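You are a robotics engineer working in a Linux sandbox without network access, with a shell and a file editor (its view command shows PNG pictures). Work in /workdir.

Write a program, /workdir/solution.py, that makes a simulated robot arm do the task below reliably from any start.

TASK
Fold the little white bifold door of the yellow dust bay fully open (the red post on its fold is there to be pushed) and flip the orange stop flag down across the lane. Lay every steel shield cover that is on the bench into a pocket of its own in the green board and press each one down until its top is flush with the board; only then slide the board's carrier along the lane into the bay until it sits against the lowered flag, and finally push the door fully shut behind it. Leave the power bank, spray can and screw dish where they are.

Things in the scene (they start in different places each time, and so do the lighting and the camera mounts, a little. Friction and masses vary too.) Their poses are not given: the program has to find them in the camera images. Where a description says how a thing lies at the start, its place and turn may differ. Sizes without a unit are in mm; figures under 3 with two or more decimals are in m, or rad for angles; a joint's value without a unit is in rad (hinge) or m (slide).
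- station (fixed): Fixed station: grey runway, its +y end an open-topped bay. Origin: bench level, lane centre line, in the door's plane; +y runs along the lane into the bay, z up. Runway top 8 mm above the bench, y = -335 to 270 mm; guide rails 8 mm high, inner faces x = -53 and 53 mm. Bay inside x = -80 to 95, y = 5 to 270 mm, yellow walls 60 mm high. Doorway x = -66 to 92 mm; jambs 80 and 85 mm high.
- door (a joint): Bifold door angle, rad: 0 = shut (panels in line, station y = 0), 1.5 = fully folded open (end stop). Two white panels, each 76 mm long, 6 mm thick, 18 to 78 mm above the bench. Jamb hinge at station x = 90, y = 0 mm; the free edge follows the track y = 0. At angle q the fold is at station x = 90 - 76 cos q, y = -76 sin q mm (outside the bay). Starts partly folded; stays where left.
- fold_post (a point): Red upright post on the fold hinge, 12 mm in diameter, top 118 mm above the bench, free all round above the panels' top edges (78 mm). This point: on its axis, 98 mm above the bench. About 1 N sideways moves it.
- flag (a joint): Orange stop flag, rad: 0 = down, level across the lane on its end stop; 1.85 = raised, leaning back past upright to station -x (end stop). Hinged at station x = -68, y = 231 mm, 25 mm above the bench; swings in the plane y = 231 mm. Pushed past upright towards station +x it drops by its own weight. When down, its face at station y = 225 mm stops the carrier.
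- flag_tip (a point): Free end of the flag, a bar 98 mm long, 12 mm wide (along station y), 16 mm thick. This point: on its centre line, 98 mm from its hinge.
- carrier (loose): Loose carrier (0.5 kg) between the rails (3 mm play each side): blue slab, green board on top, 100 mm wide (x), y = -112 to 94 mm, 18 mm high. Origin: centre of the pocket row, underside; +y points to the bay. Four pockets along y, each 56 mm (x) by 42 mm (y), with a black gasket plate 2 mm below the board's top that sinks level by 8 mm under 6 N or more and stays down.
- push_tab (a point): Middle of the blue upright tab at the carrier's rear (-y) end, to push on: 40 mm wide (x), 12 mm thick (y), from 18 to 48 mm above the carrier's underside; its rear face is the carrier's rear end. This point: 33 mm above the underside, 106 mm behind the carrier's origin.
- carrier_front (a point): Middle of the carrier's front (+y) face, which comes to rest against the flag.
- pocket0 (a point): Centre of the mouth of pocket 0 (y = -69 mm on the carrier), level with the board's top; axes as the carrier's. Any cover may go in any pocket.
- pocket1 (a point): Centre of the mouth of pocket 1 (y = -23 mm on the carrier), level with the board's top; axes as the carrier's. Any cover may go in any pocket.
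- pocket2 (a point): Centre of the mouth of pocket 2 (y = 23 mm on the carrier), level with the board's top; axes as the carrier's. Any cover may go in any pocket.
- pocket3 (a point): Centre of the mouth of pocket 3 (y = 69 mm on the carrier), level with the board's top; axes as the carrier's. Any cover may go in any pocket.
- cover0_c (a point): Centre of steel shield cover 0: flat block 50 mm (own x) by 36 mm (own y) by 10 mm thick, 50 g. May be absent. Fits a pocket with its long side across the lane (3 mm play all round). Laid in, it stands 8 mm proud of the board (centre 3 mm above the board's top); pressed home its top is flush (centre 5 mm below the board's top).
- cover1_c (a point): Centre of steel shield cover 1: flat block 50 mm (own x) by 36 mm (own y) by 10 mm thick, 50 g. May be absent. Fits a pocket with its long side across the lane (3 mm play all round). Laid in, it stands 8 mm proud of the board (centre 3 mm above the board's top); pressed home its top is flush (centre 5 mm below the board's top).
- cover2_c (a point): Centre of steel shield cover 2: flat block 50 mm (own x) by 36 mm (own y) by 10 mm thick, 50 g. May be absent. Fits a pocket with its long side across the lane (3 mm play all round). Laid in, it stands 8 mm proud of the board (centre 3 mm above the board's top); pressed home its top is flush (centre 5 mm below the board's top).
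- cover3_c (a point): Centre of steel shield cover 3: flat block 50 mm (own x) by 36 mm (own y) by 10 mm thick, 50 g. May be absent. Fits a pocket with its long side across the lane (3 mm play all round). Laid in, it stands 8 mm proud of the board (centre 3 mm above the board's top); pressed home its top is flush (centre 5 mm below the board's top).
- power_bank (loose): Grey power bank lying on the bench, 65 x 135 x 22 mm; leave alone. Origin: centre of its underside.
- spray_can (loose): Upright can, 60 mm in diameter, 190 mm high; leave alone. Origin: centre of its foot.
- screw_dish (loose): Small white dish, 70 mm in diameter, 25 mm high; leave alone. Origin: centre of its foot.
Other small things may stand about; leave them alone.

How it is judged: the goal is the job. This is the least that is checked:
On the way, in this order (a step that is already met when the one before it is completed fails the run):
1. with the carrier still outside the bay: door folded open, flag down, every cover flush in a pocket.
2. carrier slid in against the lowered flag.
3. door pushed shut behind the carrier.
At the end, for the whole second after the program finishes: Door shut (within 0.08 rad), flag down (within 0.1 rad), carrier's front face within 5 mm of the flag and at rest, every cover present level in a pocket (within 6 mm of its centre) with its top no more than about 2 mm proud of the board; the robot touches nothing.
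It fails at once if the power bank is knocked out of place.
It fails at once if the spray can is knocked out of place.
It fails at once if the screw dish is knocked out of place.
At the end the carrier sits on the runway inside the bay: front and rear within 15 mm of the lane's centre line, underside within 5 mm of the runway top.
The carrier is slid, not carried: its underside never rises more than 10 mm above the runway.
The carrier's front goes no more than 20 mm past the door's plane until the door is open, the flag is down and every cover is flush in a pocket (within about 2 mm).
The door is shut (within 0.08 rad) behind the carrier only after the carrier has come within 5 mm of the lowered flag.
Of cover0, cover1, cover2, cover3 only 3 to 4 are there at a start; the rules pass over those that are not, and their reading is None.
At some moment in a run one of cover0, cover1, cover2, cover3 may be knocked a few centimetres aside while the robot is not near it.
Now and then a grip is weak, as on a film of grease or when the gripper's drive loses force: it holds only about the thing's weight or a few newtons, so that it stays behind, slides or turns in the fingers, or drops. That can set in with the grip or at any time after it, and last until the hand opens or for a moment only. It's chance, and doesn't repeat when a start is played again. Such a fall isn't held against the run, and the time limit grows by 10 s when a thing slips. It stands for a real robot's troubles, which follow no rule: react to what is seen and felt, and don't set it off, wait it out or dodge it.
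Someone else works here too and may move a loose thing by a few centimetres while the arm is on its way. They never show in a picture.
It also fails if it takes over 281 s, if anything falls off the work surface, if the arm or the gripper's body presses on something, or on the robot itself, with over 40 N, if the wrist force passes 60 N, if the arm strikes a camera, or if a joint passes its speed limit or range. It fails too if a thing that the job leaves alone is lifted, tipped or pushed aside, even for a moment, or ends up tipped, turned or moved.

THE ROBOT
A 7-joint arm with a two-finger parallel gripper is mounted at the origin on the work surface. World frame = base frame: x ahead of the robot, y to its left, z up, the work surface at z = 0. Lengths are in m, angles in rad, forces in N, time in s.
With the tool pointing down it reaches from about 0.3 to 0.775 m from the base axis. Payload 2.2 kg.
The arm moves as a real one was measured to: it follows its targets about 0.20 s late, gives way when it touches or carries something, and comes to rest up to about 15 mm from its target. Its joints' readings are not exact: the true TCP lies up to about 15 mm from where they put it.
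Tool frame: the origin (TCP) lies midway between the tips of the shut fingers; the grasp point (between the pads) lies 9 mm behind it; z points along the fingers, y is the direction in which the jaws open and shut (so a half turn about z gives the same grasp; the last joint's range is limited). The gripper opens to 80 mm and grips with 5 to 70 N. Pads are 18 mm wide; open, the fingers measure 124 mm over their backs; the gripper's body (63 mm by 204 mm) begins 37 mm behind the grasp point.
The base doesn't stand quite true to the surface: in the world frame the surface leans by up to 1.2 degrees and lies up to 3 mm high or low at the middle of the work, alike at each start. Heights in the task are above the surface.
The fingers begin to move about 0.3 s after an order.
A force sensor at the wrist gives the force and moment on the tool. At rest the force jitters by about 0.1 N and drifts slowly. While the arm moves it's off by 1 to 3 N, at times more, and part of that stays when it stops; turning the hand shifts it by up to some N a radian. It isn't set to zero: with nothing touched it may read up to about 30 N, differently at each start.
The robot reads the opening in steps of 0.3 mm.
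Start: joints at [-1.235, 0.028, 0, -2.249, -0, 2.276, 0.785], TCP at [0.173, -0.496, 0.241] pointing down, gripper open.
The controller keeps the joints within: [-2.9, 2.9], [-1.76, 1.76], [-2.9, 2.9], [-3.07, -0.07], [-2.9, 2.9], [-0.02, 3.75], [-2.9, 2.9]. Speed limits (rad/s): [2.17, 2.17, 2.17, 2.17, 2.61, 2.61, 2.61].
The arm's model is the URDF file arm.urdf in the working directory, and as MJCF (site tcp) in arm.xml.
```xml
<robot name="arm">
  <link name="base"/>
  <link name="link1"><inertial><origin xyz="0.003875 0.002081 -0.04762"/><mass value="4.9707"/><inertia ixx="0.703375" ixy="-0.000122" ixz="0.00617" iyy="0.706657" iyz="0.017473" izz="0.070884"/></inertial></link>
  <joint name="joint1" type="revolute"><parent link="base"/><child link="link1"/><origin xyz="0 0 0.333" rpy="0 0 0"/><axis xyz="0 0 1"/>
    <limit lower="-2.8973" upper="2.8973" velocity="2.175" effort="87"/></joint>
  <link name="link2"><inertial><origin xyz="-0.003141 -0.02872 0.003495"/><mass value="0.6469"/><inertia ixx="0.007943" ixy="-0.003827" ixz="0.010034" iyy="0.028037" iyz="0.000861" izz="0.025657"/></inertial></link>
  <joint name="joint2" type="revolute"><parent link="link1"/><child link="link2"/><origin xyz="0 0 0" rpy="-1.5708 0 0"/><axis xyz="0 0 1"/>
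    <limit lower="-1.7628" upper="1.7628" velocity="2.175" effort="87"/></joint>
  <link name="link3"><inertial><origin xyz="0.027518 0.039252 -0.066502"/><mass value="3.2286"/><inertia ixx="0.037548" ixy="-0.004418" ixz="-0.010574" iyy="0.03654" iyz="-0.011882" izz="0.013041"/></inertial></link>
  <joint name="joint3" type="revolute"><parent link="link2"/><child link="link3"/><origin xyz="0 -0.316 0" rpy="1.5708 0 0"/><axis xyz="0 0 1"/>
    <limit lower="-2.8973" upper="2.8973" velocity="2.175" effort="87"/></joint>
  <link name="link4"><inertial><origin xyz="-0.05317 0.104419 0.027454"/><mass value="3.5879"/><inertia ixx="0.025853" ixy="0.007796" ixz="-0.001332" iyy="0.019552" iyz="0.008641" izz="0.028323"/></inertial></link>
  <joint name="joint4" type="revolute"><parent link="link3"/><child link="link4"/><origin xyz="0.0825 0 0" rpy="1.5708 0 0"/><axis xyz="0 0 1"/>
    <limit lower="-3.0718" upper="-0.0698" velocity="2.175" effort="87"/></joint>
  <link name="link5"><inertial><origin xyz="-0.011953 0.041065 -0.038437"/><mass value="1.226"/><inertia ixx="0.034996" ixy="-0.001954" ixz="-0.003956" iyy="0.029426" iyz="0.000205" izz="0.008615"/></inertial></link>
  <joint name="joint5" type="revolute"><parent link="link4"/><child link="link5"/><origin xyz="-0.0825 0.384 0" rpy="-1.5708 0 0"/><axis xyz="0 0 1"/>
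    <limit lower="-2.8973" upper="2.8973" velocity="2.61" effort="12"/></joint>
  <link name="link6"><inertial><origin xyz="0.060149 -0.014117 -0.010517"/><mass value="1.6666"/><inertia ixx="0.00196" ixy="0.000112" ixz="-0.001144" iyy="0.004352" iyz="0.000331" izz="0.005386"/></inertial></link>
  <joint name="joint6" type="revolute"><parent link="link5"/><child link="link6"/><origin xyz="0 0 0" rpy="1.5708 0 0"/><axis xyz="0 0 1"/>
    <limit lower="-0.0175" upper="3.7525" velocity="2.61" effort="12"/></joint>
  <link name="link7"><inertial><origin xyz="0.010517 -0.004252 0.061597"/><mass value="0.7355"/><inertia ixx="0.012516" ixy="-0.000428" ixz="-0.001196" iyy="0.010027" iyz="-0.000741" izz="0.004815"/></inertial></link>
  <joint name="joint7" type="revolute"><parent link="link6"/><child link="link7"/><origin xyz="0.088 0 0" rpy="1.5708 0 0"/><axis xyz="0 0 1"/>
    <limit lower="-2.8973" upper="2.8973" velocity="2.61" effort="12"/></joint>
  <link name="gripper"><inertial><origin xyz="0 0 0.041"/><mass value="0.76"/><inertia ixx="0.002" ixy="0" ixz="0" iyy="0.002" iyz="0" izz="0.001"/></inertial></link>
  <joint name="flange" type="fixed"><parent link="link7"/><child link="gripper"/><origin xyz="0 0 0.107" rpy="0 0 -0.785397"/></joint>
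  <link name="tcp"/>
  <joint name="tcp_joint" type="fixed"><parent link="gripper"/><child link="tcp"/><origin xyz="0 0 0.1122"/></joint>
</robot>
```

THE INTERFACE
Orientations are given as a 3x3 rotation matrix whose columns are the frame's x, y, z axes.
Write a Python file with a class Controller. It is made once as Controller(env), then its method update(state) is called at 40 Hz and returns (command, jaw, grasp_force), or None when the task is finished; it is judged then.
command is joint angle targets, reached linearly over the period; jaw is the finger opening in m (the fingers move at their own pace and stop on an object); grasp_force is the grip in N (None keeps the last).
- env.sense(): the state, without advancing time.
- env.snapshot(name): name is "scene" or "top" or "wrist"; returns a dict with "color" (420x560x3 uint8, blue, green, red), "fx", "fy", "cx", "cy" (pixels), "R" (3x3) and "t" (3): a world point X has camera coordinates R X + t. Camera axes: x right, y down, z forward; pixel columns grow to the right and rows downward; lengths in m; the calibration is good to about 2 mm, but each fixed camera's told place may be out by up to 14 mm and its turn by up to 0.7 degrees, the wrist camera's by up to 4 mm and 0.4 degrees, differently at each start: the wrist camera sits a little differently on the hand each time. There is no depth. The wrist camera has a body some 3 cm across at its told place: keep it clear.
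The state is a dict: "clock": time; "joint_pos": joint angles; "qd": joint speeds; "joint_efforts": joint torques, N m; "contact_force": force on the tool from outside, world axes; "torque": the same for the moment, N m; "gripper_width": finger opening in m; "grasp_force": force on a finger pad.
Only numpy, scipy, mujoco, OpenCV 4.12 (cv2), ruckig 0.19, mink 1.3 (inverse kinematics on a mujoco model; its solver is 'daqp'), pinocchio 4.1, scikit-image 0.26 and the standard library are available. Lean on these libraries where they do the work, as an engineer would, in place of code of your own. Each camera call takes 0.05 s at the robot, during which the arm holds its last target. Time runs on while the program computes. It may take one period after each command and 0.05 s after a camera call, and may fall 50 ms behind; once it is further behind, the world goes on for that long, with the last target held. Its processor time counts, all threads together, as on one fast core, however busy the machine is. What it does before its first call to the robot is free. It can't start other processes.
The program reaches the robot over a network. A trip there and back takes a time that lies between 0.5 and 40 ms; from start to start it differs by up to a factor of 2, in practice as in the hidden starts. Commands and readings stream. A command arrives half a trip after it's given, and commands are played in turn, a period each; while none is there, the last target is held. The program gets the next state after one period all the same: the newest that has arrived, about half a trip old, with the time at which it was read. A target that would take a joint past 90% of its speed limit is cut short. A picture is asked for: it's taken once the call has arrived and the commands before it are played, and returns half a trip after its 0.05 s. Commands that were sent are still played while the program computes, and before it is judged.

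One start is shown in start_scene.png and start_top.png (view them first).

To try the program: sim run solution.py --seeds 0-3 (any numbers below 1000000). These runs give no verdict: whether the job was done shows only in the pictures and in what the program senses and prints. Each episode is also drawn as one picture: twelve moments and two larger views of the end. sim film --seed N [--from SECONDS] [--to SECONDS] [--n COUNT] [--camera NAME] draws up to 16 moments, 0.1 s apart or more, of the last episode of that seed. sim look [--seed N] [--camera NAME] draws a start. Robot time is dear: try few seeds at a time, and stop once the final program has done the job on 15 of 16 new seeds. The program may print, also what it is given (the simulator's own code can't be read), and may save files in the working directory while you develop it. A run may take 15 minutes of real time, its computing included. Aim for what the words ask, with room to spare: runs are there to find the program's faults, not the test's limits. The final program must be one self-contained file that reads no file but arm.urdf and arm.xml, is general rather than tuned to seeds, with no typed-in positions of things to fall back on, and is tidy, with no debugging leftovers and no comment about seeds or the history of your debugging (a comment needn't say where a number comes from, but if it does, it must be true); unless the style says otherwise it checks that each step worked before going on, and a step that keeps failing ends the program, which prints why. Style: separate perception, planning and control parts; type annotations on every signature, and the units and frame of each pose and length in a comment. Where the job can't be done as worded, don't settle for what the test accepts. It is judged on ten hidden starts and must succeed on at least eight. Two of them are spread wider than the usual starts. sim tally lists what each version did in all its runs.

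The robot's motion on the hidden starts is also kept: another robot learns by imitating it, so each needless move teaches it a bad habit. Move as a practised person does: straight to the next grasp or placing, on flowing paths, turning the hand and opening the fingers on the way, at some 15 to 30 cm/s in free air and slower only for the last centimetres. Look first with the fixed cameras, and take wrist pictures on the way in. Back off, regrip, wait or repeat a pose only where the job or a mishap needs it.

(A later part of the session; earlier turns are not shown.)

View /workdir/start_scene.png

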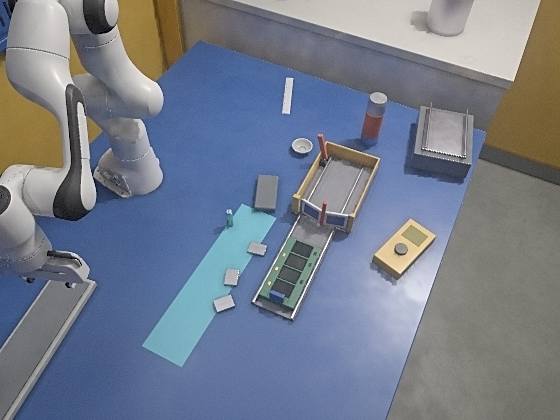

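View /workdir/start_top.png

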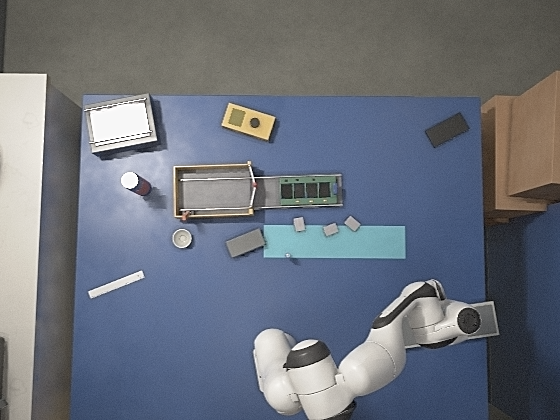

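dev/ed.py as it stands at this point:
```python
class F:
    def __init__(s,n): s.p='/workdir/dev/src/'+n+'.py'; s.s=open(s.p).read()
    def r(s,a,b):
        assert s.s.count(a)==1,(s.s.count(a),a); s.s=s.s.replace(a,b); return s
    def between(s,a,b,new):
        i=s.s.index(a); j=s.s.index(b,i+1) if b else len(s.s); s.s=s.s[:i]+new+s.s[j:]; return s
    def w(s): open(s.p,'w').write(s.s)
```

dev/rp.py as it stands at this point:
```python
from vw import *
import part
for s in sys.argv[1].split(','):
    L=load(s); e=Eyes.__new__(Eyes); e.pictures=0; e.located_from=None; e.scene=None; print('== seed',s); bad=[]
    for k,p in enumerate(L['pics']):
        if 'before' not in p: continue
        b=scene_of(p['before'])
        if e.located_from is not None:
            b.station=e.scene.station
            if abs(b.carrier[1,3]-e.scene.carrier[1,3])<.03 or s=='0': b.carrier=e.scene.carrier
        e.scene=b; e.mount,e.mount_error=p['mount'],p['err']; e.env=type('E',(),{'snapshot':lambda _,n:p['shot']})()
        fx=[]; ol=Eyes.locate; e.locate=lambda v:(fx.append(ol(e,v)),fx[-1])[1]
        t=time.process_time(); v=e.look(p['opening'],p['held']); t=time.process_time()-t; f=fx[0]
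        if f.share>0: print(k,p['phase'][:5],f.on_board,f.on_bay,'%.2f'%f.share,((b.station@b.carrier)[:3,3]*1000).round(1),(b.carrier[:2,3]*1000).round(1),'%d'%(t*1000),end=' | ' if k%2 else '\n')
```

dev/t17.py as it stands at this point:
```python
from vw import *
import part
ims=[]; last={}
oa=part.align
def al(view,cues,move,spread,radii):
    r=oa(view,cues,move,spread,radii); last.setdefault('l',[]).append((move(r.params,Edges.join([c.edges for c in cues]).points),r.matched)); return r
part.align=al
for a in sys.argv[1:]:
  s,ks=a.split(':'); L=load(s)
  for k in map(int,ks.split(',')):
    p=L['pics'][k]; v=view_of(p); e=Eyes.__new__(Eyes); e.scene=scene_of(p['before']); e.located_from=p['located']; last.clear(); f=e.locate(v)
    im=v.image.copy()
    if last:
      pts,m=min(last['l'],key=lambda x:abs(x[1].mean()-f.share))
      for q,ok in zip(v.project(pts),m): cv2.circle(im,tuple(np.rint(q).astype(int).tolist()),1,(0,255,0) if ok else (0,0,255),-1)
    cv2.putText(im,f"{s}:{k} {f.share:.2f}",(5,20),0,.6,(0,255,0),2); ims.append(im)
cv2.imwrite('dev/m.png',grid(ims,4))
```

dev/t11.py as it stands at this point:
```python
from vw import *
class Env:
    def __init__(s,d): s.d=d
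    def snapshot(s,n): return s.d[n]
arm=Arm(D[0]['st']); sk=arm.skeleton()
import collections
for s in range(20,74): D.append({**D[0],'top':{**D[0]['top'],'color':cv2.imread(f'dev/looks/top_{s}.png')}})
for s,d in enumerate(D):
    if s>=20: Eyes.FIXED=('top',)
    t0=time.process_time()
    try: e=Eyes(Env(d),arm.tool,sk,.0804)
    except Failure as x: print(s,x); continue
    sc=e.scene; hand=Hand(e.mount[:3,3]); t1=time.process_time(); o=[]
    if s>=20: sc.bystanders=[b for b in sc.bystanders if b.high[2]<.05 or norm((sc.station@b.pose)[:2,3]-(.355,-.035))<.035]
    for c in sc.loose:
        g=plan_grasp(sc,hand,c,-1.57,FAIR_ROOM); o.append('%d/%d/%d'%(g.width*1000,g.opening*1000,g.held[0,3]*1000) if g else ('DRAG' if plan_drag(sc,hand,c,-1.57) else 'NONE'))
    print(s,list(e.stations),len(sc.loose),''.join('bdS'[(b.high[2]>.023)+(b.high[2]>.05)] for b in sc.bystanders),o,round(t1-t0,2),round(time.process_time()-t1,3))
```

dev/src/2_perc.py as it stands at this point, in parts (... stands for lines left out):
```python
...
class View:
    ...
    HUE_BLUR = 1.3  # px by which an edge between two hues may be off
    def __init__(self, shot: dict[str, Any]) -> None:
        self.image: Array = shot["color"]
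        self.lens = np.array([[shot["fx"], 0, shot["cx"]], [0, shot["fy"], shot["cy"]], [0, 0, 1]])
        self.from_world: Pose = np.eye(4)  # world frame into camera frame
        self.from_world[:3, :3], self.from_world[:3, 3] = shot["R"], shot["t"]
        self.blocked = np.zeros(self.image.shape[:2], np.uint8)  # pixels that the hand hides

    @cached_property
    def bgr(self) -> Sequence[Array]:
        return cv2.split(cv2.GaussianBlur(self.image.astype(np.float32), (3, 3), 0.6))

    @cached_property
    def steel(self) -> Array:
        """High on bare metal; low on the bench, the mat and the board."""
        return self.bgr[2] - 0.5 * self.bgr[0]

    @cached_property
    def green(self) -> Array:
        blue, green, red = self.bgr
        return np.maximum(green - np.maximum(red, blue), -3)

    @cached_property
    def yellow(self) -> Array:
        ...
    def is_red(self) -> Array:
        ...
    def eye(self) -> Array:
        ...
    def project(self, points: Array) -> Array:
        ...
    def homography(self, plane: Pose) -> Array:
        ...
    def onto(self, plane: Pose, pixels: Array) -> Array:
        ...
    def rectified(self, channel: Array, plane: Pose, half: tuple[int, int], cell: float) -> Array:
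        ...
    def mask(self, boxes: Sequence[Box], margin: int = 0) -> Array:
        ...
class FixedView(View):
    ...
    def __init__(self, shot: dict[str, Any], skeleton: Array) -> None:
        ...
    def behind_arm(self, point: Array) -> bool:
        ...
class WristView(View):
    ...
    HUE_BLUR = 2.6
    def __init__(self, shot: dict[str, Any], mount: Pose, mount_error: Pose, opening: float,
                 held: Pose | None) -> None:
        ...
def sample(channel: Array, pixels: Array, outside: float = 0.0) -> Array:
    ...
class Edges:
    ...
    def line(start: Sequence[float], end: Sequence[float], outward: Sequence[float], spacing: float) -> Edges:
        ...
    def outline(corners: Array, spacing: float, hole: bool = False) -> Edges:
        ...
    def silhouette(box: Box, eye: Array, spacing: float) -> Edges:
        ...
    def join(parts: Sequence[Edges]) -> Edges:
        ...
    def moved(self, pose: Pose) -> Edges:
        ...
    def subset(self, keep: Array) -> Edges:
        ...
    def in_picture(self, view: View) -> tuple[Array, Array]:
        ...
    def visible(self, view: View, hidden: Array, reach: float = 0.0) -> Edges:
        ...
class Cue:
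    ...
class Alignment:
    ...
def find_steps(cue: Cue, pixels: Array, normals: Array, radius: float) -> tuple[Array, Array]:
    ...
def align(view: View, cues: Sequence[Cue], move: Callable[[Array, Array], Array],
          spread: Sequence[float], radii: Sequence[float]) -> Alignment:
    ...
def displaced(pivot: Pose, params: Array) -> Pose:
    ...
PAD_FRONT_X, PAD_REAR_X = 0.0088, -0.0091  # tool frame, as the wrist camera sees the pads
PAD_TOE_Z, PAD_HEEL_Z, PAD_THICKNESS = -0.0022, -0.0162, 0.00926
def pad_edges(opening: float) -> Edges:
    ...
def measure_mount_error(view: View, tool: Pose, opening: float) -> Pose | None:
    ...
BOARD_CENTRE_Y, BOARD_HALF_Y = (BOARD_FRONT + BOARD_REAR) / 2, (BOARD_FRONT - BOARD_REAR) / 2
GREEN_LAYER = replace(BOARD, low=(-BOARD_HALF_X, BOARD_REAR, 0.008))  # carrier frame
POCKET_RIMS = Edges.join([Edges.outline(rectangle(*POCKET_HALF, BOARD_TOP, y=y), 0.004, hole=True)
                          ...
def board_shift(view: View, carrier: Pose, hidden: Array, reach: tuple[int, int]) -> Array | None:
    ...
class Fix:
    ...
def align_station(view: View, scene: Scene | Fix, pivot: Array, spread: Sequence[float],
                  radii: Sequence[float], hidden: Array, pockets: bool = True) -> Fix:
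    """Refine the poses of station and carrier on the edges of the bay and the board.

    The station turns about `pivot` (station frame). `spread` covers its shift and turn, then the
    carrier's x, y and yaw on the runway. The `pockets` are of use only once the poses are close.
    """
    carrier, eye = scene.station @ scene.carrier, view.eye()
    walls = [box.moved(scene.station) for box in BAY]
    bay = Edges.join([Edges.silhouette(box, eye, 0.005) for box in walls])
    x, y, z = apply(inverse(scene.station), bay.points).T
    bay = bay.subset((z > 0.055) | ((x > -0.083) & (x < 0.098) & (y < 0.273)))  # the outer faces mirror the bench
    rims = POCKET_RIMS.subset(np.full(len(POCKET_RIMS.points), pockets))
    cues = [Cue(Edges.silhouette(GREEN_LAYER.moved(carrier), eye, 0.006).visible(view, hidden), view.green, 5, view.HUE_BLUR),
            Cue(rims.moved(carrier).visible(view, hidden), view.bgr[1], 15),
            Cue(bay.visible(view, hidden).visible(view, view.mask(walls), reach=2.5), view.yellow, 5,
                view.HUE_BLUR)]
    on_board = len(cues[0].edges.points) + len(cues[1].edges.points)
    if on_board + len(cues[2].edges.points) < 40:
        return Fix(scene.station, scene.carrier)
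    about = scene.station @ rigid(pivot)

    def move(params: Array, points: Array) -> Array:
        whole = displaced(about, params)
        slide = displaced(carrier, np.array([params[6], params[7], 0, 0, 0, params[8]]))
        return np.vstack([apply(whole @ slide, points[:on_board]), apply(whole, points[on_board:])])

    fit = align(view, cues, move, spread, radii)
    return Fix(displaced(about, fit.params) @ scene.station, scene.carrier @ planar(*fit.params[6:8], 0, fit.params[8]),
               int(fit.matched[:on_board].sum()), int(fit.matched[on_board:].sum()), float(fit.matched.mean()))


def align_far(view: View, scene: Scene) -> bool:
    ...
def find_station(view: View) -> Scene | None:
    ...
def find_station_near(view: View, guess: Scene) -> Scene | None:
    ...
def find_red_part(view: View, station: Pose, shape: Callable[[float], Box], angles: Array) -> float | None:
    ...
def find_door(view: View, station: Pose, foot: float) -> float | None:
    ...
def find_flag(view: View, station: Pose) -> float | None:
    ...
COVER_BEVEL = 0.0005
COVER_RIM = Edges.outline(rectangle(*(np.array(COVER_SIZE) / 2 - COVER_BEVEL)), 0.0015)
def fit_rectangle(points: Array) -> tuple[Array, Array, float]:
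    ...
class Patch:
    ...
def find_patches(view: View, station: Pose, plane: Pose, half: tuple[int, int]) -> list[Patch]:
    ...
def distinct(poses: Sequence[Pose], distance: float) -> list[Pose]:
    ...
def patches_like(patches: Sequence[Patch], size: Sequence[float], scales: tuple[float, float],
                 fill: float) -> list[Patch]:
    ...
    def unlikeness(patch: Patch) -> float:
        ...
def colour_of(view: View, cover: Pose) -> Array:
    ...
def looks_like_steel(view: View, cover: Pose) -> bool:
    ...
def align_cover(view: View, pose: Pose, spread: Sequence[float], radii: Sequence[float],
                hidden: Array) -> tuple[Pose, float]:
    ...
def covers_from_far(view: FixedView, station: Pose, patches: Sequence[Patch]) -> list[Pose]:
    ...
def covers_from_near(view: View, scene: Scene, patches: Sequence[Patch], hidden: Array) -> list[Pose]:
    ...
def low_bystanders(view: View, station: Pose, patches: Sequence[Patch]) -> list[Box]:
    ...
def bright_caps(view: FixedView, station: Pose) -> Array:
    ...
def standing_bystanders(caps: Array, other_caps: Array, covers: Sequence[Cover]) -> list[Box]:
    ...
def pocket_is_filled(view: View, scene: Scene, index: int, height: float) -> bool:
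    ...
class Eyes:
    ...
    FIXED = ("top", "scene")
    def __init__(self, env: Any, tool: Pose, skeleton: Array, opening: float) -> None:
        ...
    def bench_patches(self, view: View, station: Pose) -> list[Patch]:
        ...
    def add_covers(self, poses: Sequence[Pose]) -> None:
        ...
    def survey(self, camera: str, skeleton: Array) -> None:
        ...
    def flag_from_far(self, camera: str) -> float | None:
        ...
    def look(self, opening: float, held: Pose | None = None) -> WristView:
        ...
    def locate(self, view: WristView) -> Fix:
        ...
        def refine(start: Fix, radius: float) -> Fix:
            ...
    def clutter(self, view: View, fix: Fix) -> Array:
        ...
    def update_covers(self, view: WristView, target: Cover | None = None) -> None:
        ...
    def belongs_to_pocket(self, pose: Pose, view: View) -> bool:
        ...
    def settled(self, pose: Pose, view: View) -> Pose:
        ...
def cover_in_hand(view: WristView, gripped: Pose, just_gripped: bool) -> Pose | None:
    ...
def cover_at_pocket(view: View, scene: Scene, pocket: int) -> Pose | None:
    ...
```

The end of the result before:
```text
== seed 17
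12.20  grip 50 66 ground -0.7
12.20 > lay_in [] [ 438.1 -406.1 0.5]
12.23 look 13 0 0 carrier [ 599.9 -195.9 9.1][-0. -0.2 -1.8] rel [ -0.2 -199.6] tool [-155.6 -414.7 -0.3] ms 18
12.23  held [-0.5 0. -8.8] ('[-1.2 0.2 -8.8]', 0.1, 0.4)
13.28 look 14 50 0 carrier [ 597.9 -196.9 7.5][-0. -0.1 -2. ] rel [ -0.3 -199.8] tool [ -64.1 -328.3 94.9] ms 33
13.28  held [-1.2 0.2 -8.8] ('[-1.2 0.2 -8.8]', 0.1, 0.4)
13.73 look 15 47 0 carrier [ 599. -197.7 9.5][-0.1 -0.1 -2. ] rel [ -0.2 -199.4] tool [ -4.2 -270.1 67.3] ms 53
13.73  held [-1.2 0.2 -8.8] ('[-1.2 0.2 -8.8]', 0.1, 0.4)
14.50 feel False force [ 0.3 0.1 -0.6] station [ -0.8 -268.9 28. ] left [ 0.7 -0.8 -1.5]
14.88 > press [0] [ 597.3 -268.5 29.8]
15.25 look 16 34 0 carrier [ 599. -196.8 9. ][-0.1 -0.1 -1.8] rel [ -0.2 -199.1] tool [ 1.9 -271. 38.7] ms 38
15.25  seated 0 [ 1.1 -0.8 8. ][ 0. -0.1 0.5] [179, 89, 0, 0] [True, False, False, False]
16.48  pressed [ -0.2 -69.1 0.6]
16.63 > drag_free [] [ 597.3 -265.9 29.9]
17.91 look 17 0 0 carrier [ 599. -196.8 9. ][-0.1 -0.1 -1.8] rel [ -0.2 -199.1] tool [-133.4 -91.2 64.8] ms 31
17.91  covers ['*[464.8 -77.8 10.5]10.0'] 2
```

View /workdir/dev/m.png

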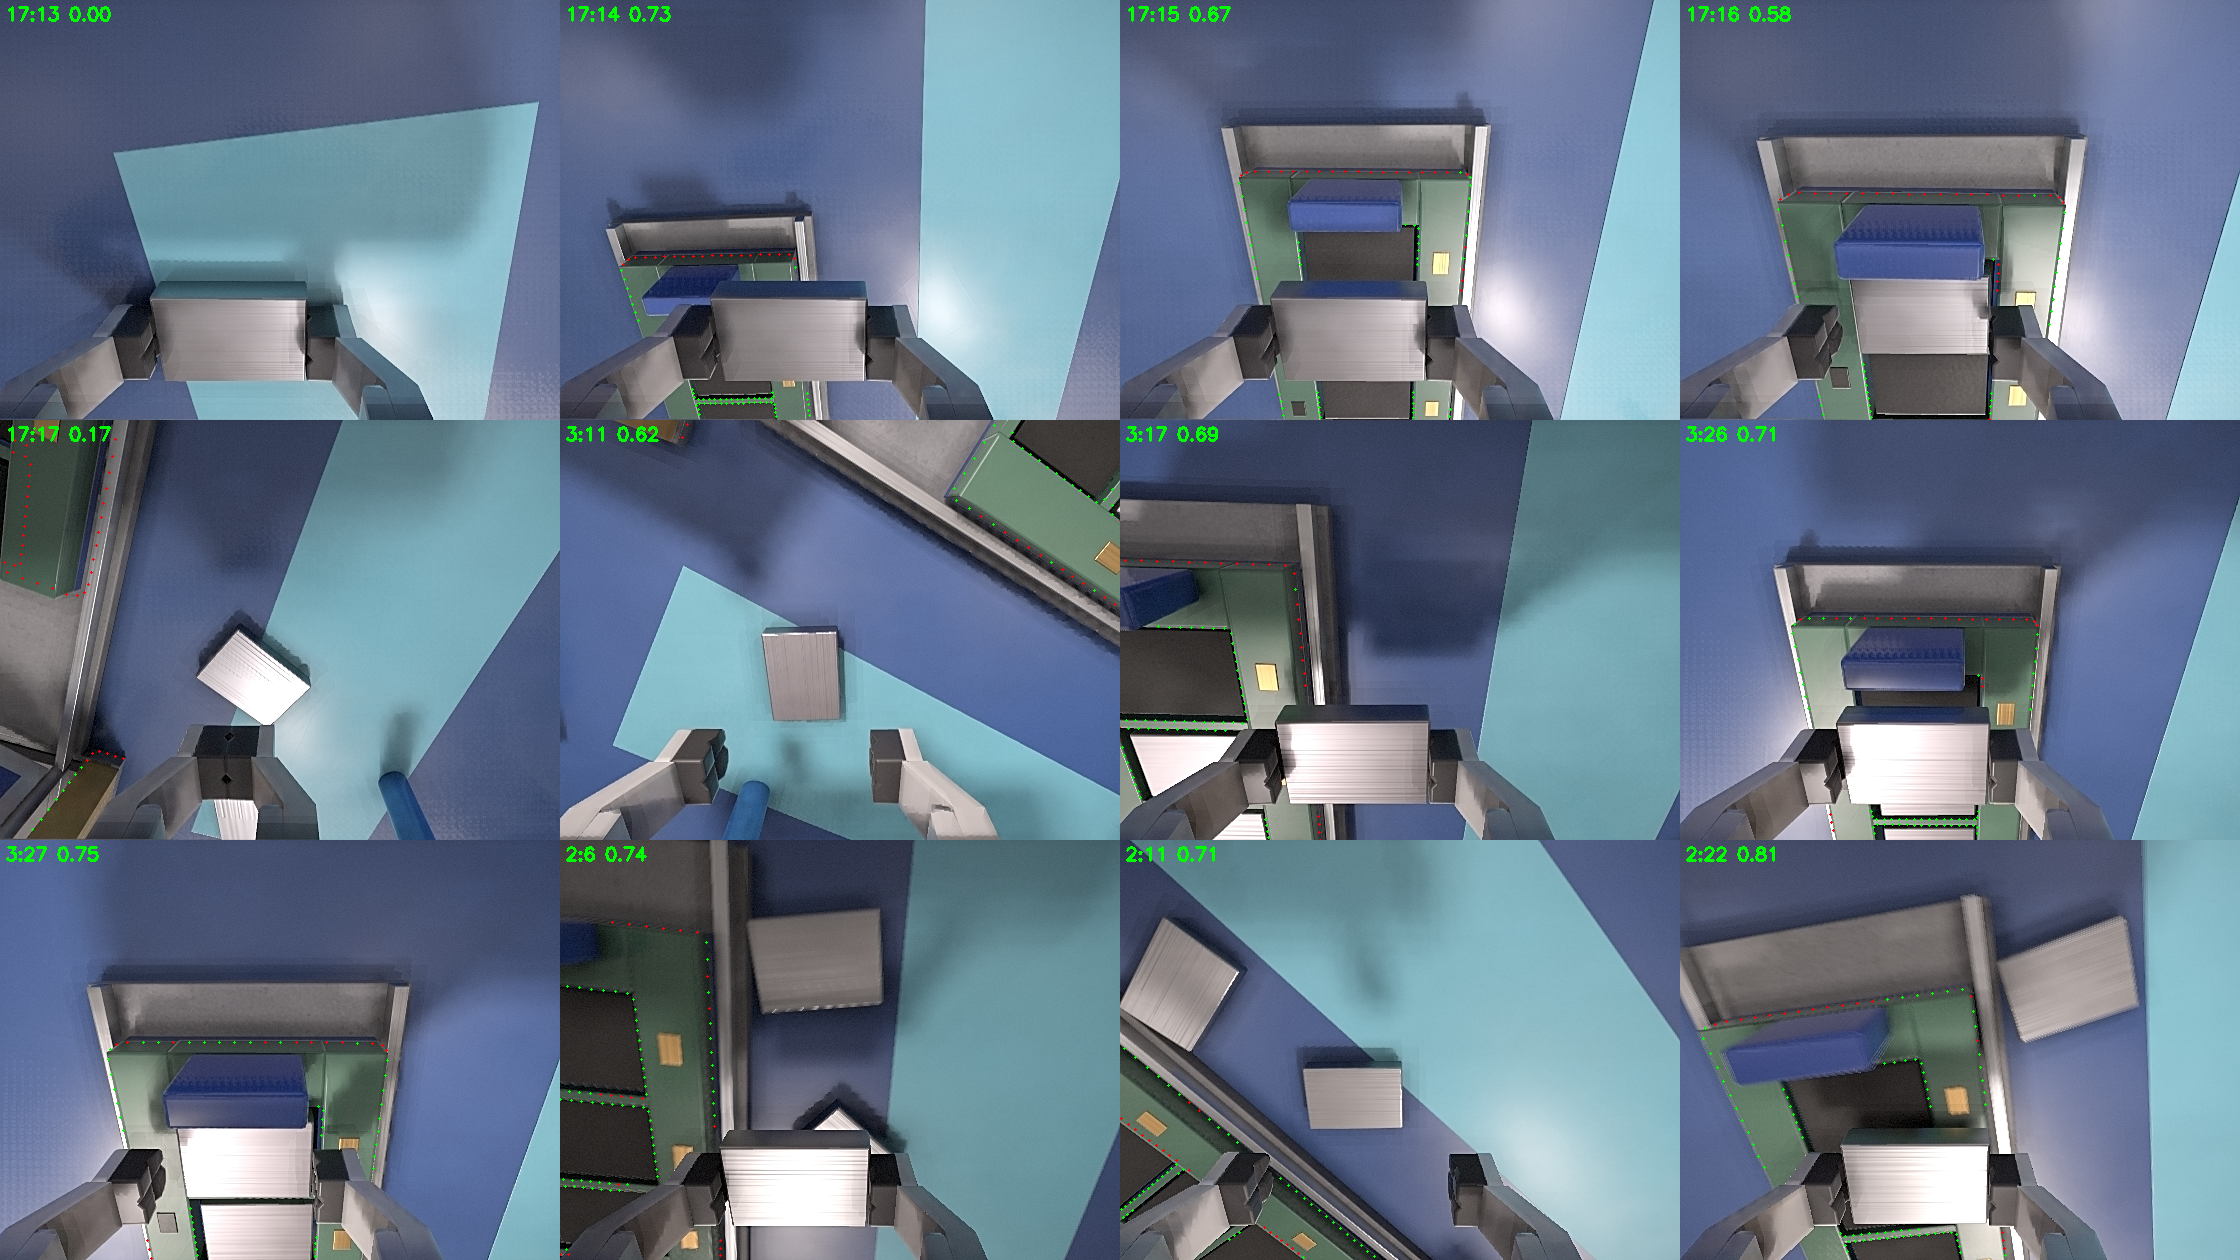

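```bash
cd /workdir && cat > dev/e11.py <<'E'
from ed import F
F('2_perc').r('''    @cached_property
    def yellow''','''    @cached_property
    def blue(self) -> Array:
        blue, green, red = self.bgr
        return np.maximum(blue - np.maximum(red, green), -3)

    @cached_property
    def yellow''').between('''    cues = [Cue(Edges.silhouette(GREEN_LAYER''','''        return Fix(scene.station, scene.carrier)
''','''    board = Edges.silhouette(GREEN_LAYER.moved(carrier), eye, 0.006)
    tab = Edges.silhouette(TAB.moved(carrier), eye, 0.005).visible(view, 1 - view.mask([BOARD.moved(carrier)]))
    cues = [Cue(board.visible(view, hidden), view.green, 3, view.HUE_BLUR),
            Cue(rims.moved(carrier).visible(view, hidden), view.bgr[1], 15),
            Cue(tab.visible(view, view.blocked), view.blue, 5, view.HUE_BLUR),
            Cue(bay.visible(view, hidden).visible(view, view.mask(walls), reach=2.5), view.yellow, 5, view.HUE_BLUR)]
    on_board = sum(len(cue.edges.points) for cue in cues[:-1])
    if on_board + len(cues[-1].edges.points) < 40:
''').w()
E
cp dev/src/2_perc.py /tmp/p_old.py; python dev/rp.py 17,3,2 > /tmp/a.txt; PYTHONPATH=dev python dev/e11.py;  python dev/rp.py 17,3,2 > /tmp/b.txt; paste <(tr '|' '\n' < /tmp/a.txt | sed 's/^ *//' | grep .) <(tr '|' '\n' < /tmp/b.txt | sed 's/^ *//'| grep .) | head -90;  python dev/t17.py 17:13,14,15,16,17 3:11,17,26,27 2:6,11,22;  python dev/t11.py | awk '{printf "%s ", ($3 ~ /scene/) ? $4 : $3}'
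```

View /workdir/dev/m.png

```text
== seed 17	== seed 17
7 lay_i 127 0 0.95 [ 600.3 -195.3   10.7] [  -0.4 -199.7] 17 	7 lay_i 132 0 0.99 [ 600.3 -195.3   10.7] [  -0.4 -199.7] 20 
8 lay_i 122 0 0.93 [ 600.9 -195.5   11.1] [  -0.3 -199.8] 11	8 lay_i 124 0 0.95 [ 600.9 -195.5   11.1] [  -0.3 -199.8] 14
9 press 120 0 0.91 [ 602.2 -194.9   10.5] [  -0.2 -199.4] 11 	9 press 122 0 0.92 [ 602.2 -194.9   10.5] [  -0.2 -199.4] 15 
10 appro 154 0 0.99 [ 599.9 -195.9    9.1] [  -0.2 -199.6] 12	10 appro 173 0 0.97 [ 599.8 -196.     9.2] [  -0.2 -199.6] 14
14 lay_i 53 0 0.73 [ 597.9 -196.9    7.5] [  -0.3 -199.8] 20	14 lay_i 91 0 0.99 [ 598.  -196.4    7.1] [  -0.3 -199.7] 14
15 lay_i 47 0 0.67 [ 599.  -197.7    9.4] [  -0.2 -200.1] 45 	15 lay_i 99 0 0.98 [ 599.  -196.8    9.1] [  -0.2 -199.8] 13 
16 press 34 0 0.60 [ 599.  -196.7    9.1] [  -0.2 -199.8] 44	16 press 79 0 0.87 [ 599.1 -196.5    9.1] [  -0.2 -199.6] 13
17 drag_ 1 8 0.17 [ 599.  -196.7    9.1] [  -0.2 -199.8] 24 	17 drag_ 2 9 0.21 [ 599.1 -196.5    9.1] [  -0.2 -199.6] 27 
22 lay_i 149 0 0.96 [ 601.5 -195.2   10.6] [  -0.2 -199.4] 11	22 lay_i 153 0 0.99 [ 601.5 -195.2   10.6] [  -0.2 -199.3] 13
23 press 159 0 0.97 [ 601.2 -195.7   10.4] [  -0.2 -199.6] 11 	23 press 160 0 0.98 [ 601.3 -195.7   10.4] [  -0.2 -199.6] 13 
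28 lay_i 200 3 0.95 [ 602.2 -195.6   11.1] [  -0.1 -200.6] 11	28 lay_i 203 3 0.96 [ 602.2 -195.6   11.1] [  -0.2 -200.5] 14
29 lay_i 143 0 0.93 [ 600.6 -196.7   10.3] [  -0.2 -200.9] 11 	29 lay_i 175 0 1.00 [ 600.6 -196.8   10.4] [  -0.2 -200.8] 14 
30 press 130 0 0.93 [ 600.4 -196.4    9.9] [  -0.2 -200.8] 10	30 press 158 0 0.98 [ 600.4 -196.5    9.9] [  -0.2 -200.7] 13
31 lower 0 88 0.84 [ 599.9 -193.9   17. ] [  -0.2 -200.8] 10 	31 lower 0 88 0.84 [ 599.9 -193.8   17. ] [  -0.2 -200.7] 12 
32 lower 0 65 0.97 [ 602.9 -185.9   17.8] [  -0.2 -200.8] 10	32 lower 0 65 0.97 [ 603.  -185.9   17.8] [  -0.2 -200.7] 12
33 swing 0 132 0.85 [ 606.3 -189.2   18.7] [  -0.2 -200.8] 10 	33 swing 0 132 0.85 [ 606.2 -189.1   18.6] [  -0.2 -200.7] 13 
34 swing 0 160 0.91 [ 605.9 -191.1   15.4] [  -0.2 -200.8] 12	34 swing 0 160 0.91 [ 605.9 -191.    15.4] [  -0.2 -200.7] 13
35 swing 189 22 0.82 [ 603.4 -196.8   11.3] [   0.3 -203.6] 30 	35 swing 187 15 0.79 [ 603.5 -196.7   11.5] [  -0.1 -201.5] 58 
37 slide 180 8 0.80 [ 601.6 -196.9   10.4] [   0.3 -202.4] 29 	37 slide 225 8 0.94 [ 601.5 -196.9   10.4] [  -0.2 -201.3] 14 
38 slide 132 0 0.84 [ 598.3 -198.     8. ] [   0.3 -202.6] 12	38 slide 155 0 0.88 [ 598.1 -197.9    7.8] [  -0.2 -201.5] 13
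39 slide 61 16 0.79 [609.5 139.8  15. ] [ -0.7 135.8] 28 	39 slide 92 17 0.90 [609.8 141.2  13.4] [ -1.6 135.8] 33 
40 swing 130 60 0.85 [610.  138.2  13.8] [ -0.7 135.4] 13	40 swing 158 60 0.88 [610.  138.2  13.8] [ -1.1 135. ] 14
41 swing 140 37 0.93 [609.8 135.3  11.6] [ -0.3 134.5] 12 	41 swing 168 38 0.97 [609.8 135.5  11.4] [ -0.6 134.2] 14 
42 swing 117 133 0.75 [610.4 136.7  13.5] [ -0.1 136.1] 32	42 swing 139 140 0.76 [610.3 136.8  13.5] [ -0.4 131.9] 65
== seed 3	== seed 3
5 lay_i 38 0 0.75 [ 599.  -124.1    9.9] [  -0.6 -199.5] 17 	5 lay_i 48 0 0.81 [ 598.9 -123.8    9.9] [  -0.6 -199.5] 26 
6 lay_i 212 0 1.00 [ 601.  -124.1   10.8] [  -0.6 -199.4] 24	6 lay_i 219 0 0.99 [ 601.  -124.1   10.8] [  -0.6 -199.4] 25
7 lay_i 190 0 1.00 [ 601.2 -124.1   10.9] [  -0.6 -199.4] 11 	7 lay_i 200 0 1.00 [ 601.2 -124.1   10.9] [  -0.6 -199.4] 14 
8 press 194 0 0.98 [ 601.3 -123.9   10.9] [  -0.6 -199.3] 12	8 press 196 0 0.95 [ 601.3 -123.9   10.9] [  -0.6 -199.3] 14
9 appro 232 0 1.00 [ 601.5 -123.7   11. ] [  -0.5 -199.2] 12 	9 appro 235 0 1.00 [ 601.5 -123.7   11. ] [  -0.5 -199.2] 14 
10 appro 112 4 0.96 [ 602.5 -121.7   12. ] [  -0.4 -198.6] 11	10 appro 112 4 0.96 [ 602.5 -121.7   12. ] [  -0.4 -198.6] 13
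11 appro 27 2 0.69 [ 603.2 -119.7   12.2] [  -0.4 -201.4] 25 	11 appro 36 0 0.86 [ 603.4 -119.9   11.6] [  -0.4 -199.2] 31 
12 lay_i 106 0 1.00 [ 602.6 -121.    11.4] [  -0.4 -202.1] 11	12 lay_i 106 0 1.00 [ 602.6 -121.1   11.4] [  -0.5 -199.9] 13
13 lay_i 175 0 1.00 [ 600.7 -124.3   10.6] [  -0.5 -202.7] 11 	13 lay_i 188 0 1.00 [ 600.7 -124.2   10.6] [  -0.5 -200.4] 14 
14 press 151 0 0.98 [ 600.5 -124.3   10.4] [  -0.5 -202.8] 11	14 press 164 0 0.98 [ 600.5 -124.3   10.4] [  -0.5 -200.5] 14
15 appro 151 0 0.93 [ 599.7 -124.6   10.4] [  -0.5 -202.8] 12 	15 appro 191 0 0.98 [ 599.6 -124.4   10.2] [  -0.5 -200.5] 14 
17 lay_i 55 0 0.69 [ 600.4 -123.7   11.1] [  -0.5 -202.5] 39 	16 appro 42 0 0.95 [ 598.  -125.7   10.8] [  -0.5 -200.9] 13
18 lay_i 144 0 0.98 [ 602.5 -123.4   11.5] [  -0.4 -202.4] 13	17 lay_i 84 0 0.89 [ 600.3 -123.7   11.1] [  -0.4 -200. ] 14 
19 press 132 0 0.99 [ 602.8 -123.    11.2] [  -0.4 -202.2] 13 	18 lay_i 143 0 0.98 [ 602.5 -123.4   11.5] [  -0.4 -200. ] 14
20 appro 174 0 0.91 [ 600.6 -124.5   10.5] [  -0.4 -202.5] 14	19 press 132 0 0.99 [ 602.8 -123.    11.2] [  -0.4 -199.8] 14 
25 lay_i 50 0 0.83 [ 598.8 -126.1    9.3] [  -0.5 -202.9] 11 	20 appro 219 0 0.98 [ 600.6 -124.4   10.4] [  -0.4 -200. ] 15
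26 lay_i 56 0 0.71 [ 600.2 -125.1   10. ] [  -0.4 -202.5] 28	22 recov 43 0 0.86 [ 599.2 -128.3    9.9] [  -0.4 -200.6] 12
27 press 42 0 0.74 [ 600.1 -125.1   10.1] [  -0.4 -202.5] 27 	23 appro 45 0 0.92 [ 597.9 -128.6   10.1] [  -0.4 -200.6] 12 
28 lower 0 120 0.86 [ 604.6 -122.4   17.4] [  -0.4 -202.5] 12	25 lay_i 77 0 0.99 [ 598.8 -125.8    9.2] [  -0.4 -199.8] 12 
29 lower 0 57 1.00 [ 606.6 -115.8   16.2] [  -0.4 -202.5] 11 	26 lay_i 107 0 0.96 [ 600.2 -125.     9.9] [  -0.4 -199.6] 12
32 swing 0 117 0.93 [ 606.9 -119.3   16.5] [  -0.4 -202.5] 10	27 press 88 0 0.99 [ 599.9 -125.1   10.1] [  -0.4 -199.7] 12 
33 swing 0 118 0.94 [ 606.2 -121.3   13.4] [  -0.4 -202.5] 11 	28 lower 0 113 0.94 [ 605.  -119.2   16.3] [  -0.4 -199.7] 32
34 swing 184 14 0.90 [ 603.9 -123.7   12.3] [  -0.3 -202.4] 12	29 lower 0 57 1.00 [ 607.4 -112.8   14.8] [  -0.4 -199.7] 12 
36 slide 215 6 0.97 [ 602.3 -124.5   11.5] [  -0.3 -201.6] 12	32 swing 0 117 0.94 [ 606.6 -116.9   15.2] [  -0.4 -199.7] 12
37 slide 158 0 1.00 [ 598.8 -124.7    8.9] [  -0.4 -201.7] 11 	33 swing 0 120 0.96 [ 606.3 -119.4   12.5] [  -0.4 -199.7] 12 
38 slide 74 16 0.93 [595.3 211.7  15.7] [ -1.4 134.8] 28	34 swing 182 15 0.89 [ 604.3 -123.4   12.6] [  -0.4 -200.1] 13
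39 swing 148 63 0.93 [596.1 210.7  15. ] [ -1.4 134.5] 13 	36 slide 227 6 0.97 [ 602.4 -124.5   11.6] [  -0.4 -199.8] 13
40 swing 106 30 0.96 [595.8 207.1  14.2] [ -1.3 133. ] 12	37 slide 176 0 1.00 [ 598.8 -124.6    8.9] [  -0.4 -199.8] 13 
41 swing 119 129 0.90 [597.8 207.8  15.4] [ -1.  130.8] 13 	38 slide 86 16 0.91 [595.3 211.6  16. ] [ -1.3 135. ] 34
== seed 2	39 swing 171 64 0.95 [596.1 210.6  15.3] [ -1.3 134.6] 14 
6 lay_i 64 0 0.74 [ 598.5 -242.8    9.2] [  -0.1 -194.3] 18	40 swing 131 30 0.98 [596.  207.1  14.4] [ -1.4 133.6] 13
7 lay_i 127 0 0.88 [ 600.  -243.1   10.6] [  -0.1 -194.3] 24 	41 swing 127 126 0.82 [597.9 207.7  15.5] [ -1.  131.1] 14 
8 press 129 0 0.98 [ 600.9 -243.1   10.6] [  -0.  -194.2] 12	== seed 2
9 appro 150 0 0.96 [ 601.  -243.1   10.4] [   0.  -194.2] 12 	6 lay_i 82 0 0.86 [ 598.7 -242.4    8.9] [  -0.1 -194.2] 19
10 appro 100 0 0.79 [ 598.5 -243.9   10.7] [  -0.  -194.4] 30	7 lay_i 127 0 0.88 [ 600.  -243.1   10.6] [  -0.1 -194.4] 13 
11 appro 46 0 0.71 [ 597.  -242.5   10.7] [  -0.  -194.6] 37 	8 press 131 0 0.97 [ 600.9 -243.1   10.6] [  -0.  -194.3] 13
13 recov 166 0 0.99 [ 598.7 -243.6    9.8] [   0. -195.] 12 	9 appro 148 0 0.95 [ 601.  -243.1   10.4] [   0.  -194.3] 13 
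14 appro 173 0 0.98 [ 598.9 -243.6    9.6] [   0.1 -195.1] 12	10 appro 104 0 0.82 [ 598.5 -244.    10.7] [  -0.  -194.5] 13
15 appro 178 0 0.98 [ 598.9 -243.6    9.6] [   0.1 -195.1] 13 	11 appro 46 0 0.71 [ 597.1 -242.6   10.7] [   0.  -194.7] 40 
17 recov 174 0 0.99 [ 598.7 -243.7    9.6] [   0.1 -195.2] 13 	13 recov 177 0 0.99 [ 598.6 -243.7    9.9] [   0.1 -195.1] 13 
18 appro 179 0 0.99 [ 598.8 -243.7    9.7] [   0.1 -195.2] 14	14 appro 184 0 0.99 [ 598.8 -243.7    9.8] [   0.1 -195.2] 13
19 appro 184 0 0.98 [ 598.8 -243.7    9.5] [   0.1 -195.1] 13 	15 appro 189 0 1.00 [ 598.8 -243.7    9.7] [   0.1 -195.2] 13 
22 lay_i 74 0 0.81 [ 598.9 -244.9    8.2] [   0.1 -195.5] 12	17 recov 186 0 1.00 [ 598.7 -243.8    9.8] [   0.1 -195.3] 13 
23 press 48 0 0.83 [ 600.5 -245.3    8.9] [   0.2 -195.6] 11 	18 appro 189 0 0.99 [ 598.8 -243.8    9.8] [   0.1 -195.2] 13
24 appro 114 0 0.96 [ 599.  -245.8    7.8] [   0.1 -196. ] 12	19 appro 196 0 0.99 [ 598.7 -243.8    9.6] [   0.1 -195.2] 13 
25 appro 88 0 0.98 [ 598.1 -245.8    7.3] [   0.1 -196.1] 12 	22 lay_i 120 0 0.98 [ 598.9 -244.8    8.2] [   0.1 -195.5] 13
27 lay_i 95 0 0.86 [ 599.7 -244.     7.1] [   0.2 -195.1] 12 	23 press 76 0 0.84 [ 600.6 -245.1    8.7] [   0.2 -195.6] 13 
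28 lay_i 194 0 0.87 [ 601.4 -244.6    9.3] [   0.2 -195.2] 13	24 appro 151 0 0.98 [ 599.  -245.7    7.6] [   0.2 -196. ] 13
29 press 156 0 0.78 [ 601.7 -244.8   10.2] [   0.3 -195.3] 52 	25 appro 119 0 0.98 [ 598.  -245.6    6.9] [   0.1 -196.1] 12 
30 appro 71 53 0.87 [ 604.9 -242.4   12.4] [   0.7 -194.9] 12	27 lay_i 117 0 0.88 [ 599.9 -244.3    7.6] [   0.2 -195.2] 13 
31 appro 0 82 0.98 [ 604.2 -239.6   14. ] [   0.7 -194.9] 10 	28 lay_i 207 0 0.87 [ 601.5 -244.6    9.4] [   0.3 -195.3] 14
33 lay_i 247 9 0.93 [ 603.6 -245.7   10.5] [   0.8 -194.3] 13 	29 press 176 0 0.85 [ 601.7 -244.8   10.2] [   0.3 -195.4] 14 
34 lay_i 212 0 0.95 [ 601.  -245.9    8.2] [   0.8 -194.4] 12	30 appro 71 53 0.87 [ 604.9 -242.4   12.5] [   0.8 -195. ] 13
35 press 141 0 0.83 [ 601.  -245.     9.3] [   0.8 -194. ] 12 	31 appro 0 82 0.96 [ 604.3 -239.7   14.1] [   0.8 -195. ] 13 
36 lower 0 162 0.87 [ 603.6 -242.6   15.4] [   0.8 -194. ] 13	33 lay_i 250 9 0.93 [ 603.6 -245.7   10.4] [   0.8 -194.7] 14 
37 lower 0 67 0.97 [ 605.4 -235.7   15. ] [   0.8 -194. ] 11 	34 lay_i 228 0 0.95 [ 601.  -245.9    8.3] [   0.8 -194.8] 13
38 swing 0 142 0.88 [ 606.4 -241.7   16.8] [   0.8 -194. ] 11	35 press 173 0 0.95 [ 601.  -245.1    9.3] [   0.8 -194.3] 13 
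39 swing 0 157 0.90 [ 605.7 -243.9   14.6] [   0.8 -194. ] 11 	36 lower 0 166 0.87 [ 603.6 -242.9   15.4] [   0.8 -194.3] 13
40 swing 229 24 0.94 [ 603.7 -246.1   11.4] [   0.8 -194.4] 14	37 lower 0 67 0.97 [ 605.4 -235.9   15. ] [   0.8 -194.3] 12 
42 lower 11 176 0.85 [ 603.9 -241.7   13.9] [   0.9 -193.8] 13	38 swing 0 142 0.88 [ 606.5 -242.    16.7] [   0.8 -194.3] 13
43 lower 0 70 0.96 [ 605.3 -235.3   13.8] [   0.9 -193.8] 12 	39 swing 0 157 0.90 [ 605.7 -244.2   14.5] [   0.8 -194.3] 13 
46 slide 230 25 0.84 [ 602.2 -247.3    9.6] [   1.5 -192.8] 33	40 swing 241 25 0.99 [ 603.6 -246.1   11.3] [   0.9 -194.4] 14
47 slide 134 0 0.86 [ 598.7 -247.6    5.8] [   1.4 -192.9] 12 	42 lower 14 177 0.88 [ 604.5 -241.7   14. ] [   1.1 -193.9] 14
48 slide 73 17 0.83 [626.1  81.3  13.7] [ -0.8 135.7] 32	43 lower 0 70 0.96 [ 605.8 -235.5   13.8] [   1.1 -193.9] 12 
4 4 4 4 3 4 3 4 4 4 4 4 3 4 4 4 4 4 4 3 4 4 4 4 3 3 3 4 4 3 4 3 3 3 4 4 4 3 4 3 3 3 4 4 3 3 3 4 3 4 3 3 3 4 4 4 3 4 3 3 4 3 4 4 3 3 3 3 3 4 4 3 4 3
```

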